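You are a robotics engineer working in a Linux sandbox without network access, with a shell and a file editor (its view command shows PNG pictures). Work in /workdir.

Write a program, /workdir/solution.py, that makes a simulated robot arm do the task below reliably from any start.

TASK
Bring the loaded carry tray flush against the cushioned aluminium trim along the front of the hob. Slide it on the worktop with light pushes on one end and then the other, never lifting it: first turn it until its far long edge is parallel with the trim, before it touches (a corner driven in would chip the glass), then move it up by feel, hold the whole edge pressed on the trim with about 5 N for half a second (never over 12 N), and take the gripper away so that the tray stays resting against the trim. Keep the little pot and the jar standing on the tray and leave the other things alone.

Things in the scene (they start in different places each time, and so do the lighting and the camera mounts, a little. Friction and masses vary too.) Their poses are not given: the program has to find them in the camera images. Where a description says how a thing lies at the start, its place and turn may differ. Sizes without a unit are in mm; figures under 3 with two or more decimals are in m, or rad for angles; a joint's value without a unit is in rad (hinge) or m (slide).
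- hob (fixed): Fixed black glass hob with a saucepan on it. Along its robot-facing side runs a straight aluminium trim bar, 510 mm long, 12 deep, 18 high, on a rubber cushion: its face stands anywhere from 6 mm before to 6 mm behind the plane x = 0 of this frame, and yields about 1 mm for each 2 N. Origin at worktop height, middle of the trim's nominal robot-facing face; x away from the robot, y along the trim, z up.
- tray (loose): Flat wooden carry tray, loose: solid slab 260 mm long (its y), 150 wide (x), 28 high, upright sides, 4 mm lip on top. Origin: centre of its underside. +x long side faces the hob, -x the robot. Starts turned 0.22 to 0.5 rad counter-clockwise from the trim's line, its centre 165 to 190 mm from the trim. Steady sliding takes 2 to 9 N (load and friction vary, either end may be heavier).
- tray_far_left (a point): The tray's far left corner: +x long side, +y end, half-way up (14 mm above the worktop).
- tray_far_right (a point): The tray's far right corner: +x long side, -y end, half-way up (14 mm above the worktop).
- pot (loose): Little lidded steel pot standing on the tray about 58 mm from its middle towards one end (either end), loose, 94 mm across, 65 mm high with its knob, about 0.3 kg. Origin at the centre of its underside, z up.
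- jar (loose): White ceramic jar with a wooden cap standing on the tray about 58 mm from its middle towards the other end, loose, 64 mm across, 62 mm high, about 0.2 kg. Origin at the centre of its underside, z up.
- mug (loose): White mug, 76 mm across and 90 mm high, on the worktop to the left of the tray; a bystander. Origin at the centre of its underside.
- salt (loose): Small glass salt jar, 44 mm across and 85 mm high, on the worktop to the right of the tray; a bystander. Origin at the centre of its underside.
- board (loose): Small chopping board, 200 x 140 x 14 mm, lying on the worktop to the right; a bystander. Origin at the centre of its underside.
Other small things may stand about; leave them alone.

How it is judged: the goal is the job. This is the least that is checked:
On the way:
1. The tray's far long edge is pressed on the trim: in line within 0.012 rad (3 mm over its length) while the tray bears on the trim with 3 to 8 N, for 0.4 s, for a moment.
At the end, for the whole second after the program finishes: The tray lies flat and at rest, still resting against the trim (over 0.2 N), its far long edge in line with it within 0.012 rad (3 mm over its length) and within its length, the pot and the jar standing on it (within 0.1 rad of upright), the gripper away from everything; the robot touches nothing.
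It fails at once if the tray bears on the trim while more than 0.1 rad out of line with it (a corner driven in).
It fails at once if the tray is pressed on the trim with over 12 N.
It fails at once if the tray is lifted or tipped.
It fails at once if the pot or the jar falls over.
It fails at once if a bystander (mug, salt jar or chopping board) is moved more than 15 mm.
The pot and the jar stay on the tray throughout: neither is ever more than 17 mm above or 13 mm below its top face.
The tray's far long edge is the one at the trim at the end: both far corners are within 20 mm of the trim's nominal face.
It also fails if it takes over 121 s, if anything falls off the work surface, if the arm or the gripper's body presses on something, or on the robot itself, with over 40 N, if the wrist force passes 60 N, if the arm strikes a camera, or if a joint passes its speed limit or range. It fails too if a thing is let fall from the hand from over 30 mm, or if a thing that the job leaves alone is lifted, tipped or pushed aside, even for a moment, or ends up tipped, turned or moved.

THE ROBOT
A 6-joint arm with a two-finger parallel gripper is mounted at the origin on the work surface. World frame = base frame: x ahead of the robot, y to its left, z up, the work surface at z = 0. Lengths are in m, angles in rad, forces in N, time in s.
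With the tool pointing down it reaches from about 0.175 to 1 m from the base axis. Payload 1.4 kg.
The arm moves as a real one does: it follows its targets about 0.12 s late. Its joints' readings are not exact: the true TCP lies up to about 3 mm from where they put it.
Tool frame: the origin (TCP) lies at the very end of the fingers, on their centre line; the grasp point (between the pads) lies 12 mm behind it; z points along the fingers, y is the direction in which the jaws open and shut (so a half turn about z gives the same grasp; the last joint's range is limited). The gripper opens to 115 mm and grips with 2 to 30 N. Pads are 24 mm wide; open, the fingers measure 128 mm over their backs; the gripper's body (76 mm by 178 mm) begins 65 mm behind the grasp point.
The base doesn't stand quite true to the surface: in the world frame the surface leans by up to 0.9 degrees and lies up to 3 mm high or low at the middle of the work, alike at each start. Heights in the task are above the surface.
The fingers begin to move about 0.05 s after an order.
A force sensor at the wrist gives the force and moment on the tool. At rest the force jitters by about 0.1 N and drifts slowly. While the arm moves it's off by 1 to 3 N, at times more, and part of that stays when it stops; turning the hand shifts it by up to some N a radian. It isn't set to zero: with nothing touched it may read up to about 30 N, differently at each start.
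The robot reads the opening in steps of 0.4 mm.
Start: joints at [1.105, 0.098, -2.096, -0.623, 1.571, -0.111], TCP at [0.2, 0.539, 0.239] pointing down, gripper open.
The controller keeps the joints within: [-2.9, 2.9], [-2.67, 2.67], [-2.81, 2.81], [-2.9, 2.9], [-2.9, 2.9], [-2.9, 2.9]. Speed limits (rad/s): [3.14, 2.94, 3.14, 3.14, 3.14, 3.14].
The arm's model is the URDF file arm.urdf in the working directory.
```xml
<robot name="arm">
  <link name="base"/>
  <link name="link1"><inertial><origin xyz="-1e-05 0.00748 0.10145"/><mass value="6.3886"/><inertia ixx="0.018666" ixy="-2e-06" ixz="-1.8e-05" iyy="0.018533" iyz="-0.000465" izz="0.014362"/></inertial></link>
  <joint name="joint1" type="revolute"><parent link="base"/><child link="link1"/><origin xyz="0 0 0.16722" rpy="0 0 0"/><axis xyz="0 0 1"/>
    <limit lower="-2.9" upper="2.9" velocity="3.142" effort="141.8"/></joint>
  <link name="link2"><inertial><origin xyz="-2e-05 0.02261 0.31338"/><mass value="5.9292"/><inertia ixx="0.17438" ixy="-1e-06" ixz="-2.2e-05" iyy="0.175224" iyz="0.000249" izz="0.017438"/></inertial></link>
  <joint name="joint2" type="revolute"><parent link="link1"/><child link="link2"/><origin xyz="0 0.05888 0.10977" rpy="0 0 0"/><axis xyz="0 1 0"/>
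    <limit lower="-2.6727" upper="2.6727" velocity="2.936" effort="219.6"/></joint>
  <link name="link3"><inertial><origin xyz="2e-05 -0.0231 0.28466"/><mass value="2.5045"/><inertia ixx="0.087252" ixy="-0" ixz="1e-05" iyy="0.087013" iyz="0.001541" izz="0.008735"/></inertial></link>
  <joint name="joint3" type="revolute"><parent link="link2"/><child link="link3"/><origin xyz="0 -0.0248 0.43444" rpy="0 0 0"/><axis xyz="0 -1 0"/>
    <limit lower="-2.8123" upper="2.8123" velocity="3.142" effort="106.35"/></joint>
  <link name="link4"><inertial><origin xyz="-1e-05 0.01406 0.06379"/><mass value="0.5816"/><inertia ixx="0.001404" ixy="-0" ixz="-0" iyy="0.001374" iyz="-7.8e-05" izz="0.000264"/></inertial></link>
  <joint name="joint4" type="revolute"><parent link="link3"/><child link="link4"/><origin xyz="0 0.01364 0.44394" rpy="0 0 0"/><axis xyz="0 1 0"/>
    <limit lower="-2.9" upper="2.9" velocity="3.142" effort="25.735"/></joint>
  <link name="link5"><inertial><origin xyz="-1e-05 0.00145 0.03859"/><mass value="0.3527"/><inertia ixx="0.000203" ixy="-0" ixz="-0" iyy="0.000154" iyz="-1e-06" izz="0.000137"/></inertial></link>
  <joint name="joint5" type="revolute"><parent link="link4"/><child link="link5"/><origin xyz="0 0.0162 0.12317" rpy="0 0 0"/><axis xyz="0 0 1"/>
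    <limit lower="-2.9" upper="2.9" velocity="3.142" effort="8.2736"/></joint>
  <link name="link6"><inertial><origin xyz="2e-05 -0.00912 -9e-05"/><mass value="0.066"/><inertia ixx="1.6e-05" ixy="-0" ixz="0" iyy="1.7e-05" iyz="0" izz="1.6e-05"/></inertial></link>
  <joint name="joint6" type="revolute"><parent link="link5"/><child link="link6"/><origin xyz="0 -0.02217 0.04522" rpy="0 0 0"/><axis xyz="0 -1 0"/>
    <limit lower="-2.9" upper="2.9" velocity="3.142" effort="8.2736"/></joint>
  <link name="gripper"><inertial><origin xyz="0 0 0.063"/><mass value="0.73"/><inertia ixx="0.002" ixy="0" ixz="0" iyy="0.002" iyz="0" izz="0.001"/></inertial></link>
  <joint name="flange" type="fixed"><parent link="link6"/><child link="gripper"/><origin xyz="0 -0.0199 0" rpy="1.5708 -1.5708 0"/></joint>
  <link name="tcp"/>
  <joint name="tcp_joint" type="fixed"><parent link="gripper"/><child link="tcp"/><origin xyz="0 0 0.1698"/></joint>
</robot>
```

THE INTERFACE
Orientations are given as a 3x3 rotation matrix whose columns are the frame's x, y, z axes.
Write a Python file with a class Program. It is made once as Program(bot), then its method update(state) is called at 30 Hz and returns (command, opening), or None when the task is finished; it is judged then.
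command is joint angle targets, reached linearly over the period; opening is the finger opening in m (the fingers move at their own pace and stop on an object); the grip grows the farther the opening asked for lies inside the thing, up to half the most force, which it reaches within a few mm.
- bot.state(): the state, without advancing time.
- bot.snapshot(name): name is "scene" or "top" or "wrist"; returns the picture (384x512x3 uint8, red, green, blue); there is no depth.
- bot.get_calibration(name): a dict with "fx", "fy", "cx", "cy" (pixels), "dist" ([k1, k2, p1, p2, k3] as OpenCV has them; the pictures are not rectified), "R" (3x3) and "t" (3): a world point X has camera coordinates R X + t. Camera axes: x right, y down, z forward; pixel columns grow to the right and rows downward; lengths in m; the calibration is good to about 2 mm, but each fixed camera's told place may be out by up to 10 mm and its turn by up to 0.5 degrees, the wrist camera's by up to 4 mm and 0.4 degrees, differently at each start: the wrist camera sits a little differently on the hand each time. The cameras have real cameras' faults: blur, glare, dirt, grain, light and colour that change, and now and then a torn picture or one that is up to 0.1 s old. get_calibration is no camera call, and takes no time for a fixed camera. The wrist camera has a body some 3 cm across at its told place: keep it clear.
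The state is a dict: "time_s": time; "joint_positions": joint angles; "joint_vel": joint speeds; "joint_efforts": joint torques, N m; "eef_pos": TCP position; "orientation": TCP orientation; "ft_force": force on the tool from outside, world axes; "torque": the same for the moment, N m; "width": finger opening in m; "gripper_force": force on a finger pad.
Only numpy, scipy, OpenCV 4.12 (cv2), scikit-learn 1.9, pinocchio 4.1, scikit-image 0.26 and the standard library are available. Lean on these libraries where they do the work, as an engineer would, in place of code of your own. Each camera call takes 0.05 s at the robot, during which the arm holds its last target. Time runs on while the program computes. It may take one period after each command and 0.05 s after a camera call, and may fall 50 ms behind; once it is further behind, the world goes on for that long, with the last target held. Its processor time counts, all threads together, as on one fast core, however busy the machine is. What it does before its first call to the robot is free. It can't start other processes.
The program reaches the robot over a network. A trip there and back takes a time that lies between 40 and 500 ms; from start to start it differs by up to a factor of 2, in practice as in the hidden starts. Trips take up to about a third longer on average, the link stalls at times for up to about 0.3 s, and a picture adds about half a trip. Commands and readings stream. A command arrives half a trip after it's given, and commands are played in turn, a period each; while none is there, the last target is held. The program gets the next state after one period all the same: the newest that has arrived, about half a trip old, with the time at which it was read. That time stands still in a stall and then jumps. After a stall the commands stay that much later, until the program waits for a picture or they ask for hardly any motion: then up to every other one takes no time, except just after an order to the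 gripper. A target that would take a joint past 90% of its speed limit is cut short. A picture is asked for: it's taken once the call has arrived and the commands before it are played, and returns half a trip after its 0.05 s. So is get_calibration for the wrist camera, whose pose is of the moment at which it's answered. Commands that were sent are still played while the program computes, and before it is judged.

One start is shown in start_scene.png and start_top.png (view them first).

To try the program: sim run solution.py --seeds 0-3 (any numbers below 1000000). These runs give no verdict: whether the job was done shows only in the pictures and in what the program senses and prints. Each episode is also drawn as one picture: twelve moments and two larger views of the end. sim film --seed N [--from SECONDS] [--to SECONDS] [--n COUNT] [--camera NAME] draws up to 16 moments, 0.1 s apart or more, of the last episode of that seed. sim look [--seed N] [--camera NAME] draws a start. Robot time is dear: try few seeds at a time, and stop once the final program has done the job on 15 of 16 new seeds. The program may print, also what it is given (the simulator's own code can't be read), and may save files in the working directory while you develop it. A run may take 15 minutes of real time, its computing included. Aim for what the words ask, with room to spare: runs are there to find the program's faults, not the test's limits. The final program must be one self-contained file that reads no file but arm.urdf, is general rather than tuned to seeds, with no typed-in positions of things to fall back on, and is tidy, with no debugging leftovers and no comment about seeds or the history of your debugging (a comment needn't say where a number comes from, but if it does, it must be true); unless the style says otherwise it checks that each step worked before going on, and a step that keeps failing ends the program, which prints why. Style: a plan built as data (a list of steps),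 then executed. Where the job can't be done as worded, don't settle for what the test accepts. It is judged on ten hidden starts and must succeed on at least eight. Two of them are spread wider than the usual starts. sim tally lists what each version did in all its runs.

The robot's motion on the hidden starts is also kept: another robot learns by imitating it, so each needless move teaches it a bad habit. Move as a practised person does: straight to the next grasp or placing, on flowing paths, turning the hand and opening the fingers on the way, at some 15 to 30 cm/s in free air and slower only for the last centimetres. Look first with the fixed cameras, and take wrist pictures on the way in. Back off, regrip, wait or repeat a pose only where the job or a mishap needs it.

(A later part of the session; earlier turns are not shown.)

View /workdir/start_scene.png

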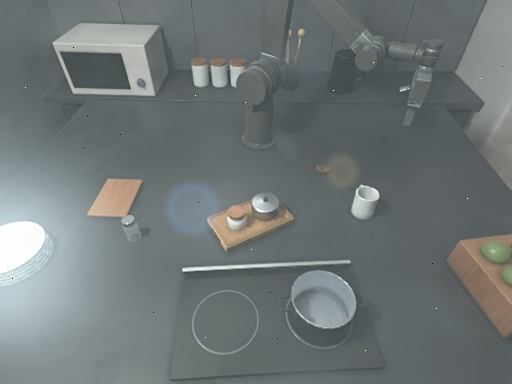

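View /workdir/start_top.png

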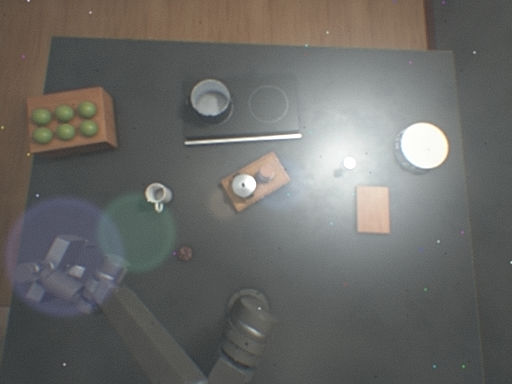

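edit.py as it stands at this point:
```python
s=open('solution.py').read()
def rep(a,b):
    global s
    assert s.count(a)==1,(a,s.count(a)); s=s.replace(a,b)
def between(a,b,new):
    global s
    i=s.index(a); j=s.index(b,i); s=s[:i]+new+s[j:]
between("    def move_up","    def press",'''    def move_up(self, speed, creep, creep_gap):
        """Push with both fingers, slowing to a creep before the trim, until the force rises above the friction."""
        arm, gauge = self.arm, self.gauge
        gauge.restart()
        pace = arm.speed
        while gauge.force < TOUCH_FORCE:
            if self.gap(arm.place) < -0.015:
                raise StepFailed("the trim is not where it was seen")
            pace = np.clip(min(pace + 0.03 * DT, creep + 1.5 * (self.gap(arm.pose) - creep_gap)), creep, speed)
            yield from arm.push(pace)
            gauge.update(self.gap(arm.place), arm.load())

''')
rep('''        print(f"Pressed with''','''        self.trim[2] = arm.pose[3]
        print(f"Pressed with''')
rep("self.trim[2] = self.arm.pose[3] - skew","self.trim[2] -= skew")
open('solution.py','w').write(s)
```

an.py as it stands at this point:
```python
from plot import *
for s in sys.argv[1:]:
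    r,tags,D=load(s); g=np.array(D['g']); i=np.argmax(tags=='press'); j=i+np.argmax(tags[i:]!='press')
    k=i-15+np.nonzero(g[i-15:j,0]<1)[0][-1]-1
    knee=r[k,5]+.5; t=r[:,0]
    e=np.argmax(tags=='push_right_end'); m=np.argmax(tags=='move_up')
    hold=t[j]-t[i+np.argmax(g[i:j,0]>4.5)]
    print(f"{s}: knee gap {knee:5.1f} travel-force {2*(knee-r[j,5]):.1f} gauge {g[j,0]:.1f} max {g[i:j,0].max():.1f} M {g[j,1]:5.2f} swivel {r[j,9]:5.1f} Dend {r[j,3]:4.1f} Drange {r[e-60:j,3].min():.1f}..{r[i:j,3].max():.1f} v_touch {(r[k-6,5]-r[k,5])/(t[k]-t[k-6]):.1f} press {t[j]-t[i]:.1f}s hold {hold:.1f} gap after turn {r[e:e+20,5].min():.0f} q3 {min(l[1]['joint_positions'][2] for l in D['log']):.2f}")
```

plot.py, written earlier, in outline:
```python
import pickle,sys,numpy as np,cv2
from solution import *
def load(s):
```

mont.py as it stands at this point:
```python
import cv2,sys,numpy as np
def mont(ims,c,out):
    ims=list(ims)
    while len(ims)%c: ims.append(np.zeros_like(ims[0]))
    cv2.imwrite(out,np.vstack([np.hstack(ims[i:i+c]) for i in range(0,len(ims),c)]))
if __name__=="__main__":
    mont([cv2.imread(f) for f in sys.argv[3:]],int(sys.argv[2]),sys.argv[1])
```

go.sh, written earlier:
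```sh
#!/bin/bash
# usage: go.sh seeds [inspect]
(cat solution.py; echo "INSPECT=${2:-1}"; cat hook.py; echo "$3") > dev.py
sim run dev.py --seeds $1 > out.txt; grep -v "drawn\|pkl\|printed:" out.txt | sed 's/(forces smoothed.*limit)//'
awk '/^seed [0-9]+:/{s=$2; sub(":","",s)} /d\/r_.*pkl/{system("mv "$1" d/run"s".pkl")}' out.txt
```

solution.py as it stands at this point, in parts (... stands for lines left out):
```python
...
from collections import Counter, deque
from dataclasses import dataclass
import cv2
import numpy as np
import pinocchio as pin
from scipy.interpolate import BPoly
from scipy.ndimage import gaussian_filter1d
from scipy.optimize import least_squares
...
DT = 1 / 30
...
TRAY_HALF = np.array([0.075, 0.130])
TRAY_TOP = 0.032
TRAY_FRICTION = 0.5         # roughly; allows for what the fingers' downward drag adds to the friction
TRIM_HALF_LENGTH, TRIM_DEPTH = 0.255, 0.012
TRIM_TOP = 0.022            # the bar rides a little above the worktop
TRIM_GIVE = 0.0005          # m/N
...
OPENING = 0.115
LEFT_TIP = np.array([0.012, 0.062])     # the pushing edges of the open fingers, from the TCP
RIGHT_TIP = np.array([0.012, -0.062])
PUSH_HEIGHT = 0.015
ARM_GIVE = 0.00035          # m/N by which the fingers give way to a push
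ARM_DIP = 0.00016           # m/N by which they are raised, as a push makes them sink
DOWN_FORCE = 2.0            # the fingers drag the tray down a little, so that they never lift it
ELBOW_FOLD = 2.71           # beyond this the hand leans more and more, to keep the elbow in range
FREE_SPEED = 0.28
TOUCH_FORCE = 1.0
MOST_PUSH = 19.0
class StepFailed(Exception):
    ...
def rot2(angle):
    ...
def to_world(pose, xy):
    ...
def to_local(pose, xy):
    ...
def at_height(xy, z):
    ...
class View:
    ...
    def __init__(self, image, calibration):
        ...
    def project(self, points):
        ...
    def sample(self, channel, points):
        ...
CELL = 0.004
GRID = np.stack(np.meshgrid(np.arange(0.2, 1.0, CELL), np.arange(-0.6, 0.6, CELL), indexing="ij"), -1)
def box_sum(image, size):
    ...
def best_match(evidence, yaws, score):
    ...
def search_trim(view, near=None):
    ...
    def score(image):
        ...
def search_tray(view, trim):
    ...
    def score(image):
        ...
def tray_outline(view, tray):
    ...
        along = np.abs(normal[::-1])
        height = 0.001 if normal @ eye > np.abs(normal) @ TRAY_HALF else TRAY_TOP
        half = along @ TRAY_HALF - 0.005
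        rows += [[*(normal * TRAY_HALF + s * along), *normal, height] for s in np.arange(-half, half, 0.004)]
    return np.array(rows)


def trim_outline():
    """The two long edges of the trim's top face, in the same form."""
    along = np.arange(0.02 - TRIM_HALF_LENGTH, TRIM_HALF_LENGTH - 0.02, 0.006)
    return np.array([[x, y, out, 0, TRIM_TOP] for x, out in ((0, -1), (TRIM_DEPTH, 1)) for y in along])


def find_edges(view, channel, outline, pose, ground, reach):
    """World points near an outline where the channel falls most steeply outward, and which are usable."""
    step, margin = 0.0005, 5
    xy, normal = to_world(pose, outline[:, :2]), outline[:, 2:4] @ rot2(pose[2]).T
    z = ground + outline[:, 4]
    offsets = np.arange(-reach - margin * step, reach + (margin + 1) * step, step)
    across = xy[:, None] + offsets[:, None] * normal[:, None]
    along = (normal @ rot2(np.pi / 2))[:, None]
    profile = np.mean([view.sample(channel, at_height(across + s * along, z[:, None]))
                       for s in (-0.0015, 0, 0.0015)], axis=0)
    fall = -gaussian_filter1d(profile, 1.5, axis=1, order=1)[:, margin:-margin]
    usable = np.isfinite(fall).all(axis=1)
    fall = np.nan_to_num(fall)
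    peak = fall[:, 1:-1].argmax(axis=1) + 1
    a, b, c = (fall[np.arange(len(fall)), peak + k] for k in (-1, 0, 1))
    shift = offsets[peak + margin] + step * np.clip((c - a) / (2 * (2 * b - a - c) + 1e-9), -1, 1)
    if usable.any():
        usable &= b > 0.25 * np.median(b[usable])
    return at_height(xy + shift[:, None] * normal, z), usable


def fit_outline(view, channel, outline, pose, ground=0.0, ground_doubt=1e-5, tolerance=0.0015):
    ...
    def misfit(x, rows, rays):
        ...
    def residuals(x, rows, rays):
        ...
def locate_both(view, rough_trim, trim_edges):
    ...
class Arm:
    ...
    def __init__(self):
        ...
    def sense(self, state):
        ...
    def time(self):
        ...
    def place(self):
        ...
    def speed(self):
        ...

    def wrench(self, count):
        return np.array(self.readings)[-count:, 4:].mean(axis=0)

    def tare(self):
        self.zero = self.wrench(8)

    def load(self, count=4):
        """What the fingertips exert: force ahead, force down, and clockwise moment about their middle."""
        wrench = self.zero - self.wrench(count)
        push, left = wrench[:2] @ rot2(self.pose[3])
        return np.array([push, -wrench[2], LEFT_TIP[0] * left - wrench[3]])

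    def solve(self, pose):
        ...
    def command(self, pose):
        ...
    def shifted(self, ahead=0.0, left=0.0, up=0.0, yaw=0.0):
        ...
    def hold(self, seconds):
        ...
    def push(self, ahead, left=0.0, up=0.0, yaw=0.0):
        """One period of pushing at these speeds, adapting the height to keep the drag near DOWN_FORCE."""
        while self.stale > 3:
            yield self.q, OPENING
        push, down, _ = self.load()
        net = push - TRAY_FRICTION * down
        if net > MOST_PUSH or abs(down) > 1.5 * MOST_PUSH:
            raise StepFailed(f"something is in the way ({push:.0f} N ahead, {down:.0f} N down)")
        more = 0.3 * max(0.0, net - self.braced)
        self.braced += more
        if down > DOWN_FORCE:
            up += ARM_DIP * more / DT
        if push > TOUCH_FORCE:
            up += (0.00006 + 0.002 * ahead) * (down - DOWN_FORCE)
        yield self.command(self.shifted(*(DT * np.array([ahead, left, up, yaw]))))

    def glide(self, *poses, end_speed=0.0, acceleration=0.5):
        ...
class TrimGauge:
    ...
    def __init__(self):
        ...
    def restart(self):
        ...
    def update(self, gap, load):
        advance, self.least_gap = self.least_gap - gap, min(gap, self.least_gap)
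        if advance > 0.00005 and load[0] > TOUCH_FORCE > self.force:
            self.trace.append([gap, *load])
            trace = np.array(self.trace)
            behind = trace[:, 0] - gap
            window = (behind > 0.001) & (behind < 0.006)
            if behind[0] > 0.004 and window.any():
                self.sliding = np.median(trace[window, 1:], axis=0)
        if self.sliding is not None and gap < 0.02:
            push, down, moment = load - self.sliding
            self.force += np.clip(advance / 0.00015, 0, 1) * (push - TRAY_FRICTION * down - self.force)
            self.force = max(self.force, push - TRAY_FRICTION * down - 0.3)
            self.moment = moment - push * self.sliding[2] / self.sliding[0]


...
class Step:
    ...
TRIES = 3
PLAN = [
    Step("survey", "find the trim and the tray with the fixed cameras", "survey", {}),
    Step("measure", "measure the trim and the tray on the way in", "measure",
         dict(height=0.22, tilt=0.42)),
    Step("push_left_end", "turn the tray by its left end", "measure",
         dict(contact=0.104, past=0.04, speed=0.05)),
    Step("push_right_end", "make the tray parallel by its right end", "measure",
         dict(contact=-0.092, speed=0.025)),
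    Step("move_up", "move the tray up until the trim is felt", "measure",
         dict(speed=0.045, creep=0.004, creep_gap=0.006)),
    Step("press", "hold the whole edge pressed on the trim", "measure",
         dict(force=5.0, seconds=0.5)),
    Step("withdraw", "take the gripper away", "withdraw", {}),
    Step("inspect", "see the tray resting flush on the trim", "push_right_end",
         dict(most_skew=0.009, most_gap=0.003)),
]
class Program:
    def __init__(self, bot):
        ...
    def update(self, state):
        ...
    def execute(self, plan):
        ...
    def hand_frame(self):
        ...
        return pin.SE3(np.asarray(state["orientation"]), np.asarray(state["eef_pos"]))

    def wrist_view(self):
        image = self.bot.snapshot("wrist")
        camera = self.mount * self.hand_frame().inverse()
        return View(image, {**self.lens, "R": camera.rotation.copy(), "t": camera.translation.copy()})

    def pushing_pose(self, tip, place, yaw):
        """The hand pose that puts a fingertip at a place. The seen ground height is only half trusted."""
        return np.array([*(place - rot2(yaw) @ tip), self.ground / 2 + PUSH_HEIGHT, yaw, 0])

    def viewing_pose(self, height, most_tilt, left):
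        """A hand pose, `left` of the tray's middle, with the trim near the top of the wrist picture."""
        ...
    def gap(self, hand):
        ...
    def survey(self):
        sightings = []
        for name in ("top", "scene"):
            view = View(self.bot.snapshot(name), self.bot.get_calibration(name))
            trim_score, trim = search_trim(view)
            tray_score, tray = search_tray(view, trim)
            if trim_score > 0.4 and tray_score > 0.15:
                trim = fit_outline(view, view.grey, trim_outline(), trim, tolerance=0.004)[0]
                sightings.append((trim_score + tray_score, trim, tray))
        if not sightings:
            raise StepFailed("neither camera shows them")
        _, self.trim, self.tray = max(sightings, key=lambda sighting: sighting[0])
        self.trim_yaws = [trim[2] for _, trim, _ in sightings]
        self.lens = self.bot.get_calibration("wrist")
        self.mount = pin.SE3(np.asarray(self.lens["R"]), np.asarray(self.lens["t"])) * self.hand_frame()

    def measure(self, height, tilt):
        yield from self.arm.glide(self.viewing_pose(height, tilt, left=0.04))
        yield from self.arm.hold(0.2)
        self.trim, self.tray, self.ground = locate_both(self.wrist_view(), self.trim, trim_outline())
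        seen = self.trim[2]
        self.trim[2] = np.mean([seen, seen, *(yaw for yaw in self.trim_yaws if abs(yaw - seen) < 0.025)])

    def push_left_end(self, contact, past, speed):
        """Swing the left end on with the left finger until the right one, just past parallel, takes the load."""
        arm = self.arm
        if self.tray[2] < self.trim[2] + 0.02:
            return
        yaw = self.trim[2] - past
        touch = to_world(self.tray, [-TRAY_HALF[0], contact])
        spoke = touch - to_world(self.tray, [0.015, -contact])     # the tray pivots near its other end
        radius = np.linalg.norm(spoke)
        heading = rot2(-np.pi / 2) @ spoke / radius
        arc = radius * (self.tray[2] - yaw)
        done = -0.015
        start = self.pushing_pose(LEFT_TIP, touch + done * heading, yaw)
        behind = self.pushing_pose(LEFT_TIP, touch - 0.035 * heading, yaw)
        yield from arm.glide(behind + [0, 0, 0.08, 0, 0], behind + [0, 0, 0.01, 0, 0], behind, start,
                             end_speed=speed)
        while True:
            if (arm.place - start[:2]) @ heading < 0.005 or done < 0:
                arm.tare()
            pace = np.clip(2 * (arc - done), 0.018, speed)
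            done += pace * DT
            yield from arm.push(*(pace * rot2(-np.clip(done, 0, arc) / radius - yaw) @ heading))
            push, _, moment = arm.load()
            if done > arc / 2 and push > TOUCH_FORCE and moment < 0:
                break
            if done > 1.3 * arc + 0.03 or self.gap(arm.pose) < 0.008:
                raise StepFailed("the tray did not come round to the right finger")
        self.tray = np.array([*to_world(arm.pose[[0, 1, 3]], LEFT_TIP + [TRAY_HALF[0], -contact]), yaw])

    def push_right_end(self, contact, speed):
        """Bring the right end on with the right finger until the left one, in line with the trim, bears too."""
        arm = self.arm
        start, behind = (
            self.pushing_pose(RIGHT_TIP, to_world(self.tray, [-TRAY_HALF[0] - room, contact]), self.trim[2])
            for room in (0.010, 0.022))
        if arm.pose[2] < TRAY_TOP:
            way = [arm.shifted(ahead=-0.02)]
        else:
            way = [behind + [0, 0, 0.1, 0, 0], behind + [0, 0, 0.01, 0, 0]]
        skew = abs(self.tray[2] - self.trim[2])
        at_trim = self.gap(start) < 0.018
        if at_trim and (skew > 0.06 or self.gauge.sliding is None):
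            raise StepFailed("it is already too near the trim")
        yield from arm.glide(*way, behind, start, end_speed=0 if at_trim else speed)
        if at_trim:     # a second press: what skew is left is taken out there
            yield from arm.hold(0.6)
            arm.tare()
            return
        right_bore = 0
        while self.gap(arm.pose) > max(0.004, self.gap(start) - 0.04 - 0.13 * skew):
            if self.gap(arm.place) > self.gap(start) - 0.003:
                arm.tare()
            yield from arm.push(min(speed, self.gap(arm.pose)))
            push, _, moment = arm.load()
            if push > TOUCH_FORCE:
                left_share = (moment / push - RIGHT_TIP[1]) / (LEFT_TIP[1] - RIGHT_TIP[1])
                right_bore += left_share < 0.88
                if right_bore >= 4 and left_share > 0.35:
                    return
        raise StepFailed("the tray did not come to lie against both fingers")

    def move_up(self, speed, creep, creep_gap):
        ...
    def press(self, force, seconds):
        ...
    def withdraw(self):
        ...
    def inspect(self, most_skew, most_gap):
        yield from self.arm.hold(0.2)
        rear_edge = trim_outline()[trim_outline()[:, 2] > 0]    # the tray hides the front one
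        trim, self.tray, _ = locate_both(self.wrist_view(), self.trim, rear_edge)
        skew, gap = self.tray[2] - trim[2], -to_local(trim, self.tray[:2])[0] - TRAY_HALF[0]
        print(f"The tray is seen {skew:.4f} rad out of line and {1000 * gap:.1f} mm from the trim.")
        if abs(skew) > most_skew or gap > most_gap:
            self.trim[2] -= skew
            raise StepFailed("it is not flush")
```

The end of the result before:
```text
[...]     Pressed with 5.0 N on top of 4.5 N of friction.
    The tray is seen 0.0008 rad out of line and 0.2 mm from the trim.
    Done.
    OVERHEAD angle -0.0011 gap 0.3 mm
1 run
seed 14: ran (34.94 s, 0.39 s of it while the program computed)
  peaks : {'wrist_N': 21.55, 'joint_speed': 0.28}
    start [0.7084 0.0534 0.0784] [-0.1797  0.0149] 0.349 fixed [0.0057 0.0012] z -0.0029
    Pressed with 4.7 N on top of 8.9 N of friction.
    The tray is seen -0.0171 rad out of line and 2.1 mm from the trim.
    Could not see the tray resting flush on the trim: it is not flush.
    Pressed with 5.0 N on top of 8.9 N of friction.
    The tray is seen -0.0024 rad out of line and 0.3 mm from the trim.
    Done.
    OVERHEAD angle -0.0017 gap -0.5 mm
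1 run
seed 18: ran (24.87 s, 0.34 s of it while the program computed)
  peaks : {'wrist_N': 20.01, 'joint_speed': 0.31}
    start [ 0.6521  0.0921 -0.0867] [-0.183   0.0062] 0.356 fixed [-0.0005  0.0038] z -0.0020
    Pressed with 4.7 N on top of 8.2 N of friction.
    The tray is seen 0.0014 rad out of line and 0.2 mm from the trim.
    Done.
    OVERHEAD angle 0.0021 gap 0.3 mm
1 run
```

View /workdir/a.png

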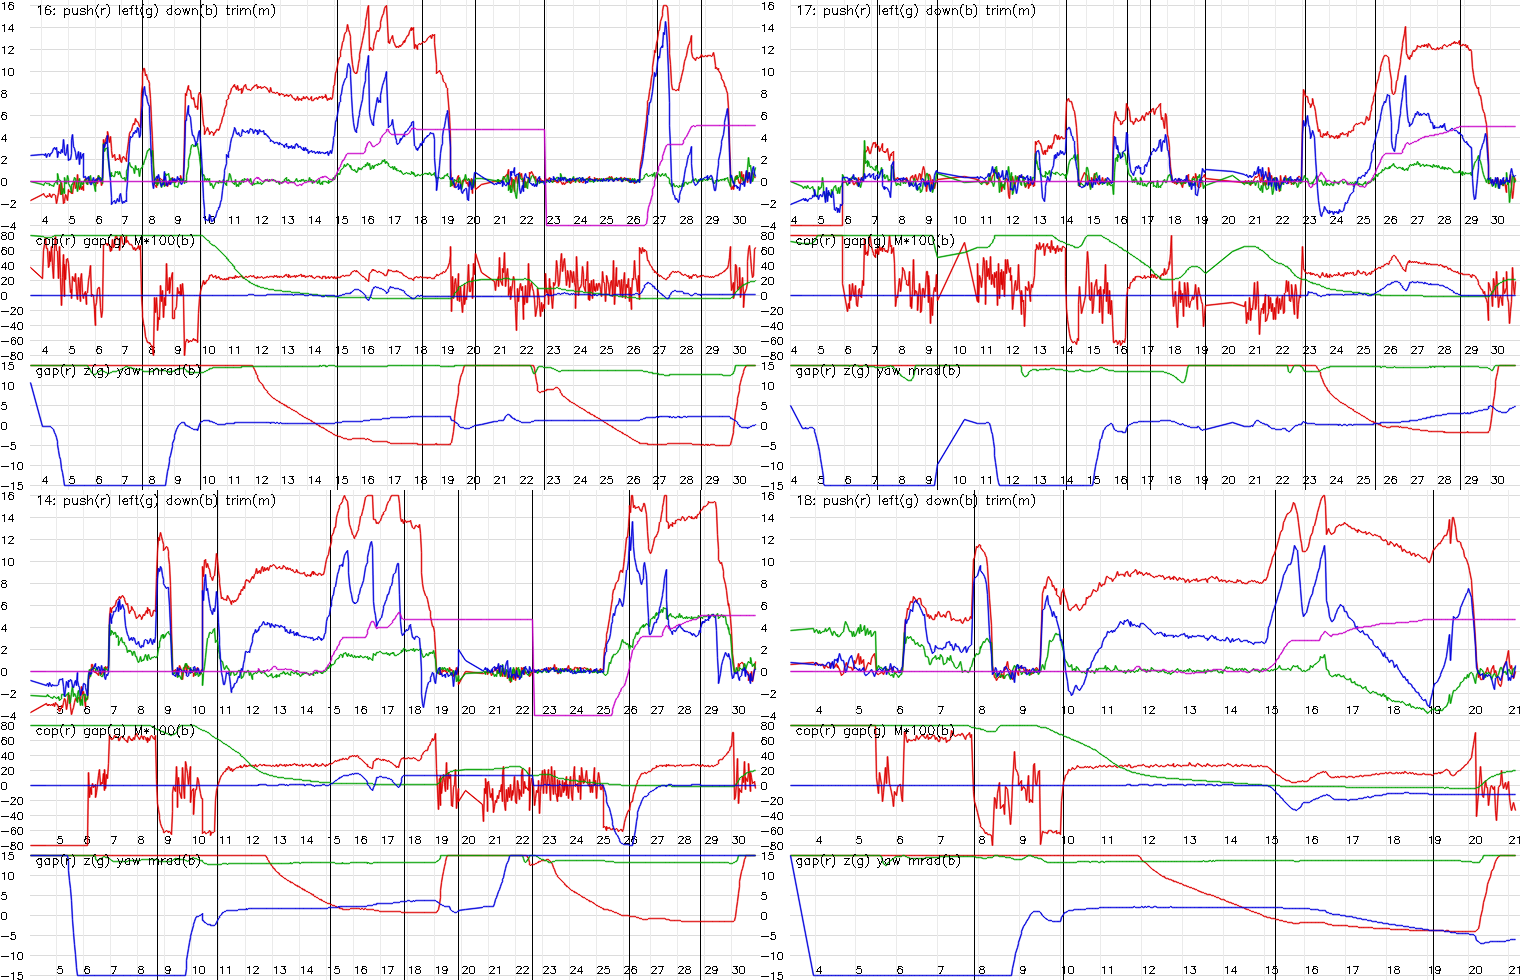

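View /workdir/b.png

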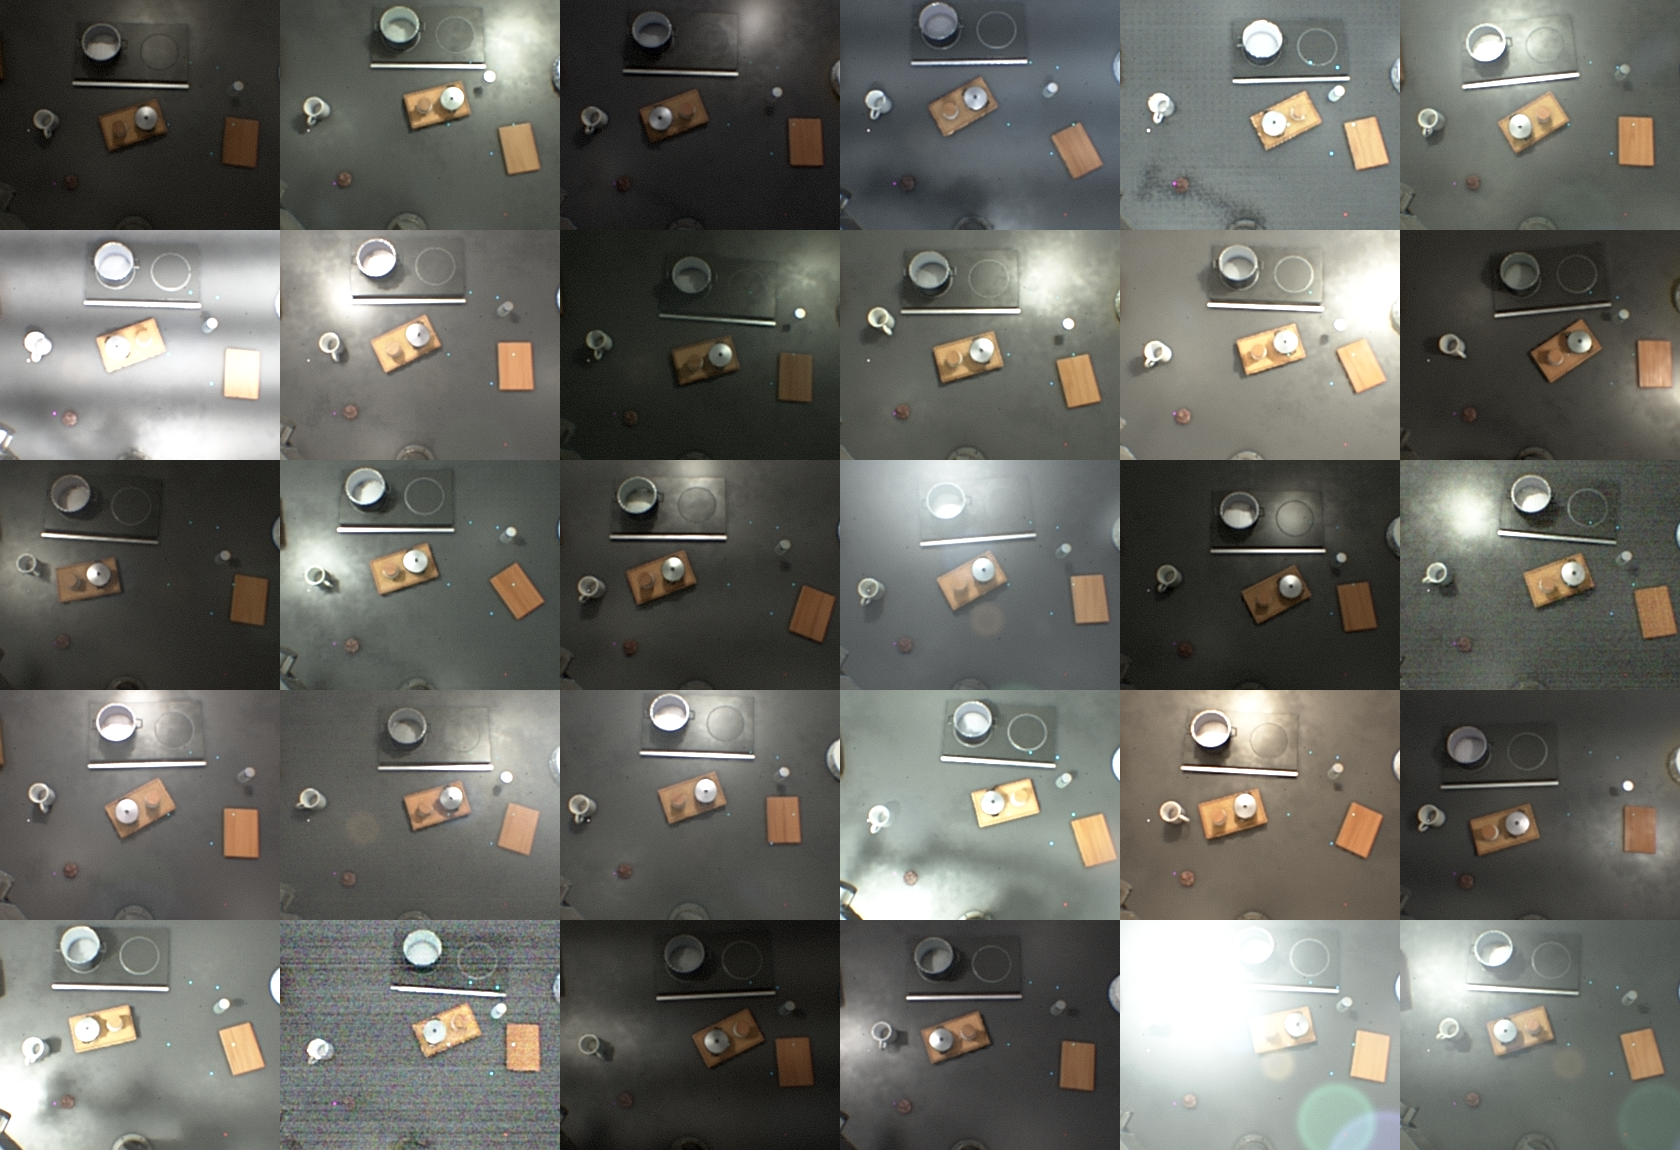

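```bash
cd /workdir; (cat e0.py; cat <<'E'
rep('"""What the fingertips exert: force ahead, force down, and clockwise moment about their middle."""','"""What the fingertips exert: force ahead, left and down, and clockwise moment about their middle."""')
rep("[push, -wrench[2], LEFT","[push, left, -wrench[2], LEFT")
rep("def load(self, count=4):","def load(self):"); rep("self.zero - self.wrench(count)","self.zero - self.wrench(4)")
rep("push, down, _ = self.load()","push, _, down, _ = self.load()")
s=s.replace("push, _, moment = arm.load()","push, _, _, moment = arm.load()")
rep("push, down, moment = load - self.sliding","push, left, down, moment = load - self.sliding")
between("            self.force += np.clip(advance","\n\n# ------",'''            felt = push - TRAY_FRICTION * down
            self.force += np.clip(advance / 0.00015, 0, 1) * (felt - self.force)
            self.force = max(self.force, felt - 0.3)
            middle = self.sliding[3] / self.sliding[0]      # where a push slides the tray without turning it
            self.moment = moment - push * middle + left * TRAY_HALF[0]
''')
rep('''    def pushing_pose(''','''    def look(self, trim_edges):
        """Locate trim, tray and worktop with the wrist camera; if that fails, once more from a bit aside."""
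        yield from self.arm.hold(0.2)
        try:
            return locate_both(self.wrist_view(), self.trim, trim_edges)
        except StepFailed as reason:
            print(f"Looking again: {reason}.")
        yield from self.arm.glide(self.arm.shifted(ahead=0.02, left=-0.05))
        yield from self.arm.hold(0.2)
        return locate_both(self.wrist_view(), self.trim, trim_edges)

    def pushing_pose(''')
rep('''        yield from self.arm.hold(0.2)
        self.trim, self.tray, self.ground = locate_both(self.wrist_view(), self.trim, trim_outline())''','''        self.trim, self.tray, self.ground = yield from self.look(TRIM_EDGES)''')
between("        yield from self.arm.hold(0.2)\n        rear_edge","        skew, gap =",'''        rear_edge = TRIM_EDGES[TRIM_EDGES[:, 2] > 0]    # the tray hides the front one
        trim, self.tray, _ = yield from self.look(rear_edge)
''')
between("def trim_outline","def find_edges",'''# The two long edges of the trim's top face, in the same form.
TRIM_EDGES = np.array([[x, y, outward, 0, TRIM_TOP] for x, outward in ((0, -1), (TRIM_DEPTH, 1))
                       for y in np.arange(0.02 - TRIM_HALF_LENGTH, TRIM_HALF_LENGTH - 0.02, 0.006)])


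''')
rep("trim_outline()","TRIM_EDGES")
open('solution.py','w').write(s)
E
) > edit.py; python3 edit.py; sed -i 's/trim_outline()/TRIM_EDGES/' hook.py
./go.sh 14 1 "YAWERR=-0.018"; for s in 504 525 528 506 522; do ./go.sh $s 1; done; python3 plot.py 14 504 525 528 506 522; python3 an.py 14 504 525 528 506 522
python3 - <<'E'
from plot import *; from mont import mont
mont([v[0][...,::-1] for s in (525,528,506,522) for v in load(s)[2]['views'][:4]],4,'b.png')
E
```

View /workdir/a.png

View /workdir/b.png

```text
seed 14: ran (27.45 s, 0.33 s of it while the program computed)
  peaks : {'wrist_N': 19.48, 'joint_speed': 0.28}
    start [0.7084 0.0534 0.0784] [-0.1797  0.0149] 0.349 fixed [0.0057 0.0012] z -0.0029
    Pressed with 4.7 N on top of 9.0 N of friction.
    The tray is seen -0.0007 rad out of line and 0.1 mm from the trim.
    Done.
    OVERHEAD angle 0.0004 gap -0.7 mm
1 run
seed 504: ran (23.82 s, 0.33 s of it while the program computed)
  peaks : {'wrist_N': 15.44, 'joint_speed': 0.31}
    start [ 0.6648 -0.1816  0.0442] [-0.1723  0.0342] 0.436 fixed [ 0.005  -0.0062] z -0.0032
    Pressed with 4.9 N on top of 6.6 N of friction.
    The tray is seen 0.0033 rad out of line and 0.6 mm from the trim.
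    Done.
    OVERHEAD angle 0.0065 gap 0.1 mm
1 run
seed 525: ran (22.57 s, 0.33 s of it while the program computed)
  peaks : {'wrist_N': 14.4, 'joint_speed': 0.27}
    start [ 0.6996 -0.1564 -0.0795] [-0.1701 -0.0088] 0.463 fixed [ 0.0014 -0.0015] z -0.0019
    Pressed with 4.9 N on top of 5.2 N of friction.
    The tray is seen 0.0011 rad out of line and 0.6 mm from the trim.
    Done.
    OVERHEAD angle 0.0022 gap -0.0 mm
1 run
seed 528: ran (22.43 s, 0.33 s of it while the program computed)
  peaks : {'wrist_N': 16.9, 'joint_speed': 0.27}
    start [ 0.7052 -0.1151 -0.0595] [-0.1833 -0.0217] 0.266 fixed [0.0007] z -0.0019
    Pressed with 4.8 N on top of 7.6 N of friction.
    The tray is seen 0.0037 rad out of line and 0.7 mm from the trim.
    Done.
    OVERHEAD angle 0.0004 gap -0.0 mm
1 run
seed 506: ran (23.83 s, 0.32 s of it while the program computed)
  peaks : {'wrist_N': 16.39, 'joint_speed': 0.29}
    start [ 0.6993 -0.0394 -0.0351] [-0.1773  0.0465] 0.378 fixed [-0.0105] z 0.0038
    Pressed with 4.8 N on top of 7.0 N of friction.
    The tray is seen -0.0007 rad out of line and 0.4 mm from the trim.
    Done.
    OVERHEAD angle -0.0017 gap 0.4 mm
1 run
seed 522: ran (23.52 s, 0.37 s of it while the program computed)
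  peaks : {'wrist_N': 17.34, 'joint_speed': 0.3}
    start [ 0.6727  0.0605 -0.0528] [-0.1857  0.0135] 0.334 fixed [-0.0026 -0.0013] z -0.0032
    Pressed with 4.9 N on top of 6.5 N of friction.
    The tray is seen 0.0003 rad out of line and 0.9 mm from the trim.
    Done.
    OVERHEAD angle 0.0016 gap -0.3 mm
1 run
14: knee gap   2.7 travel-force 10.3 gauge 4.7 max 4.7 M  0.17 swivel  12.4 Dend  1.8 Drange -3.2..11.1 v_touch 3.0 press 6.0s hold 0.9 gap after turn 67 q3 -2.67
504: knee gap  -1.2 travel-force 5.8 gauge 4.9 max 4.9 M -0.10 swivel   4.6 Dend  1.1 Drange -0.8..9.7 v_touch 3.1 press 2.7s hold 0.5 gap after turn 56 q3 -2.74
525: knee gap   6.0 travel-force 5.3 gauge 4.9 max 4.9 M -0.01 swivel   1.3 Dend  5.0 Drange -0.6..8.2 v_touch 3.1 press 2.6s hold 0.5 gap after turn 51 q3 -2.73
528: knee gap   2.8 travel-force 5.3 gauge 4.8 max 4.8 M  0.09 swivel  -2.3 Dend  3.2 Drange -1.8..8.2 v_touch 3.2 press 2.4s hold 0.5 gap after turn 80 q3 -2.70
506: knee gap  -1.3 travel-force 5.6 gauge 4.8 max 4.8 M -0.08 swivel   3.5 Dend  4.6 Drange -0.9..10.0 v_touch 2.9 press 2.8s hold 0.5 gap after turn 65 q3 -2.69
522: knee gap   0.5 travel-force 4.7 gauge 4.9 max 4.9 M  0.05 swivel  -1.1 Dend  5.7 Drange -1.2..10.1 v_touch 2.9 press 2.8s hold 0.5 gap after turn 76 q3 -2.73
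```

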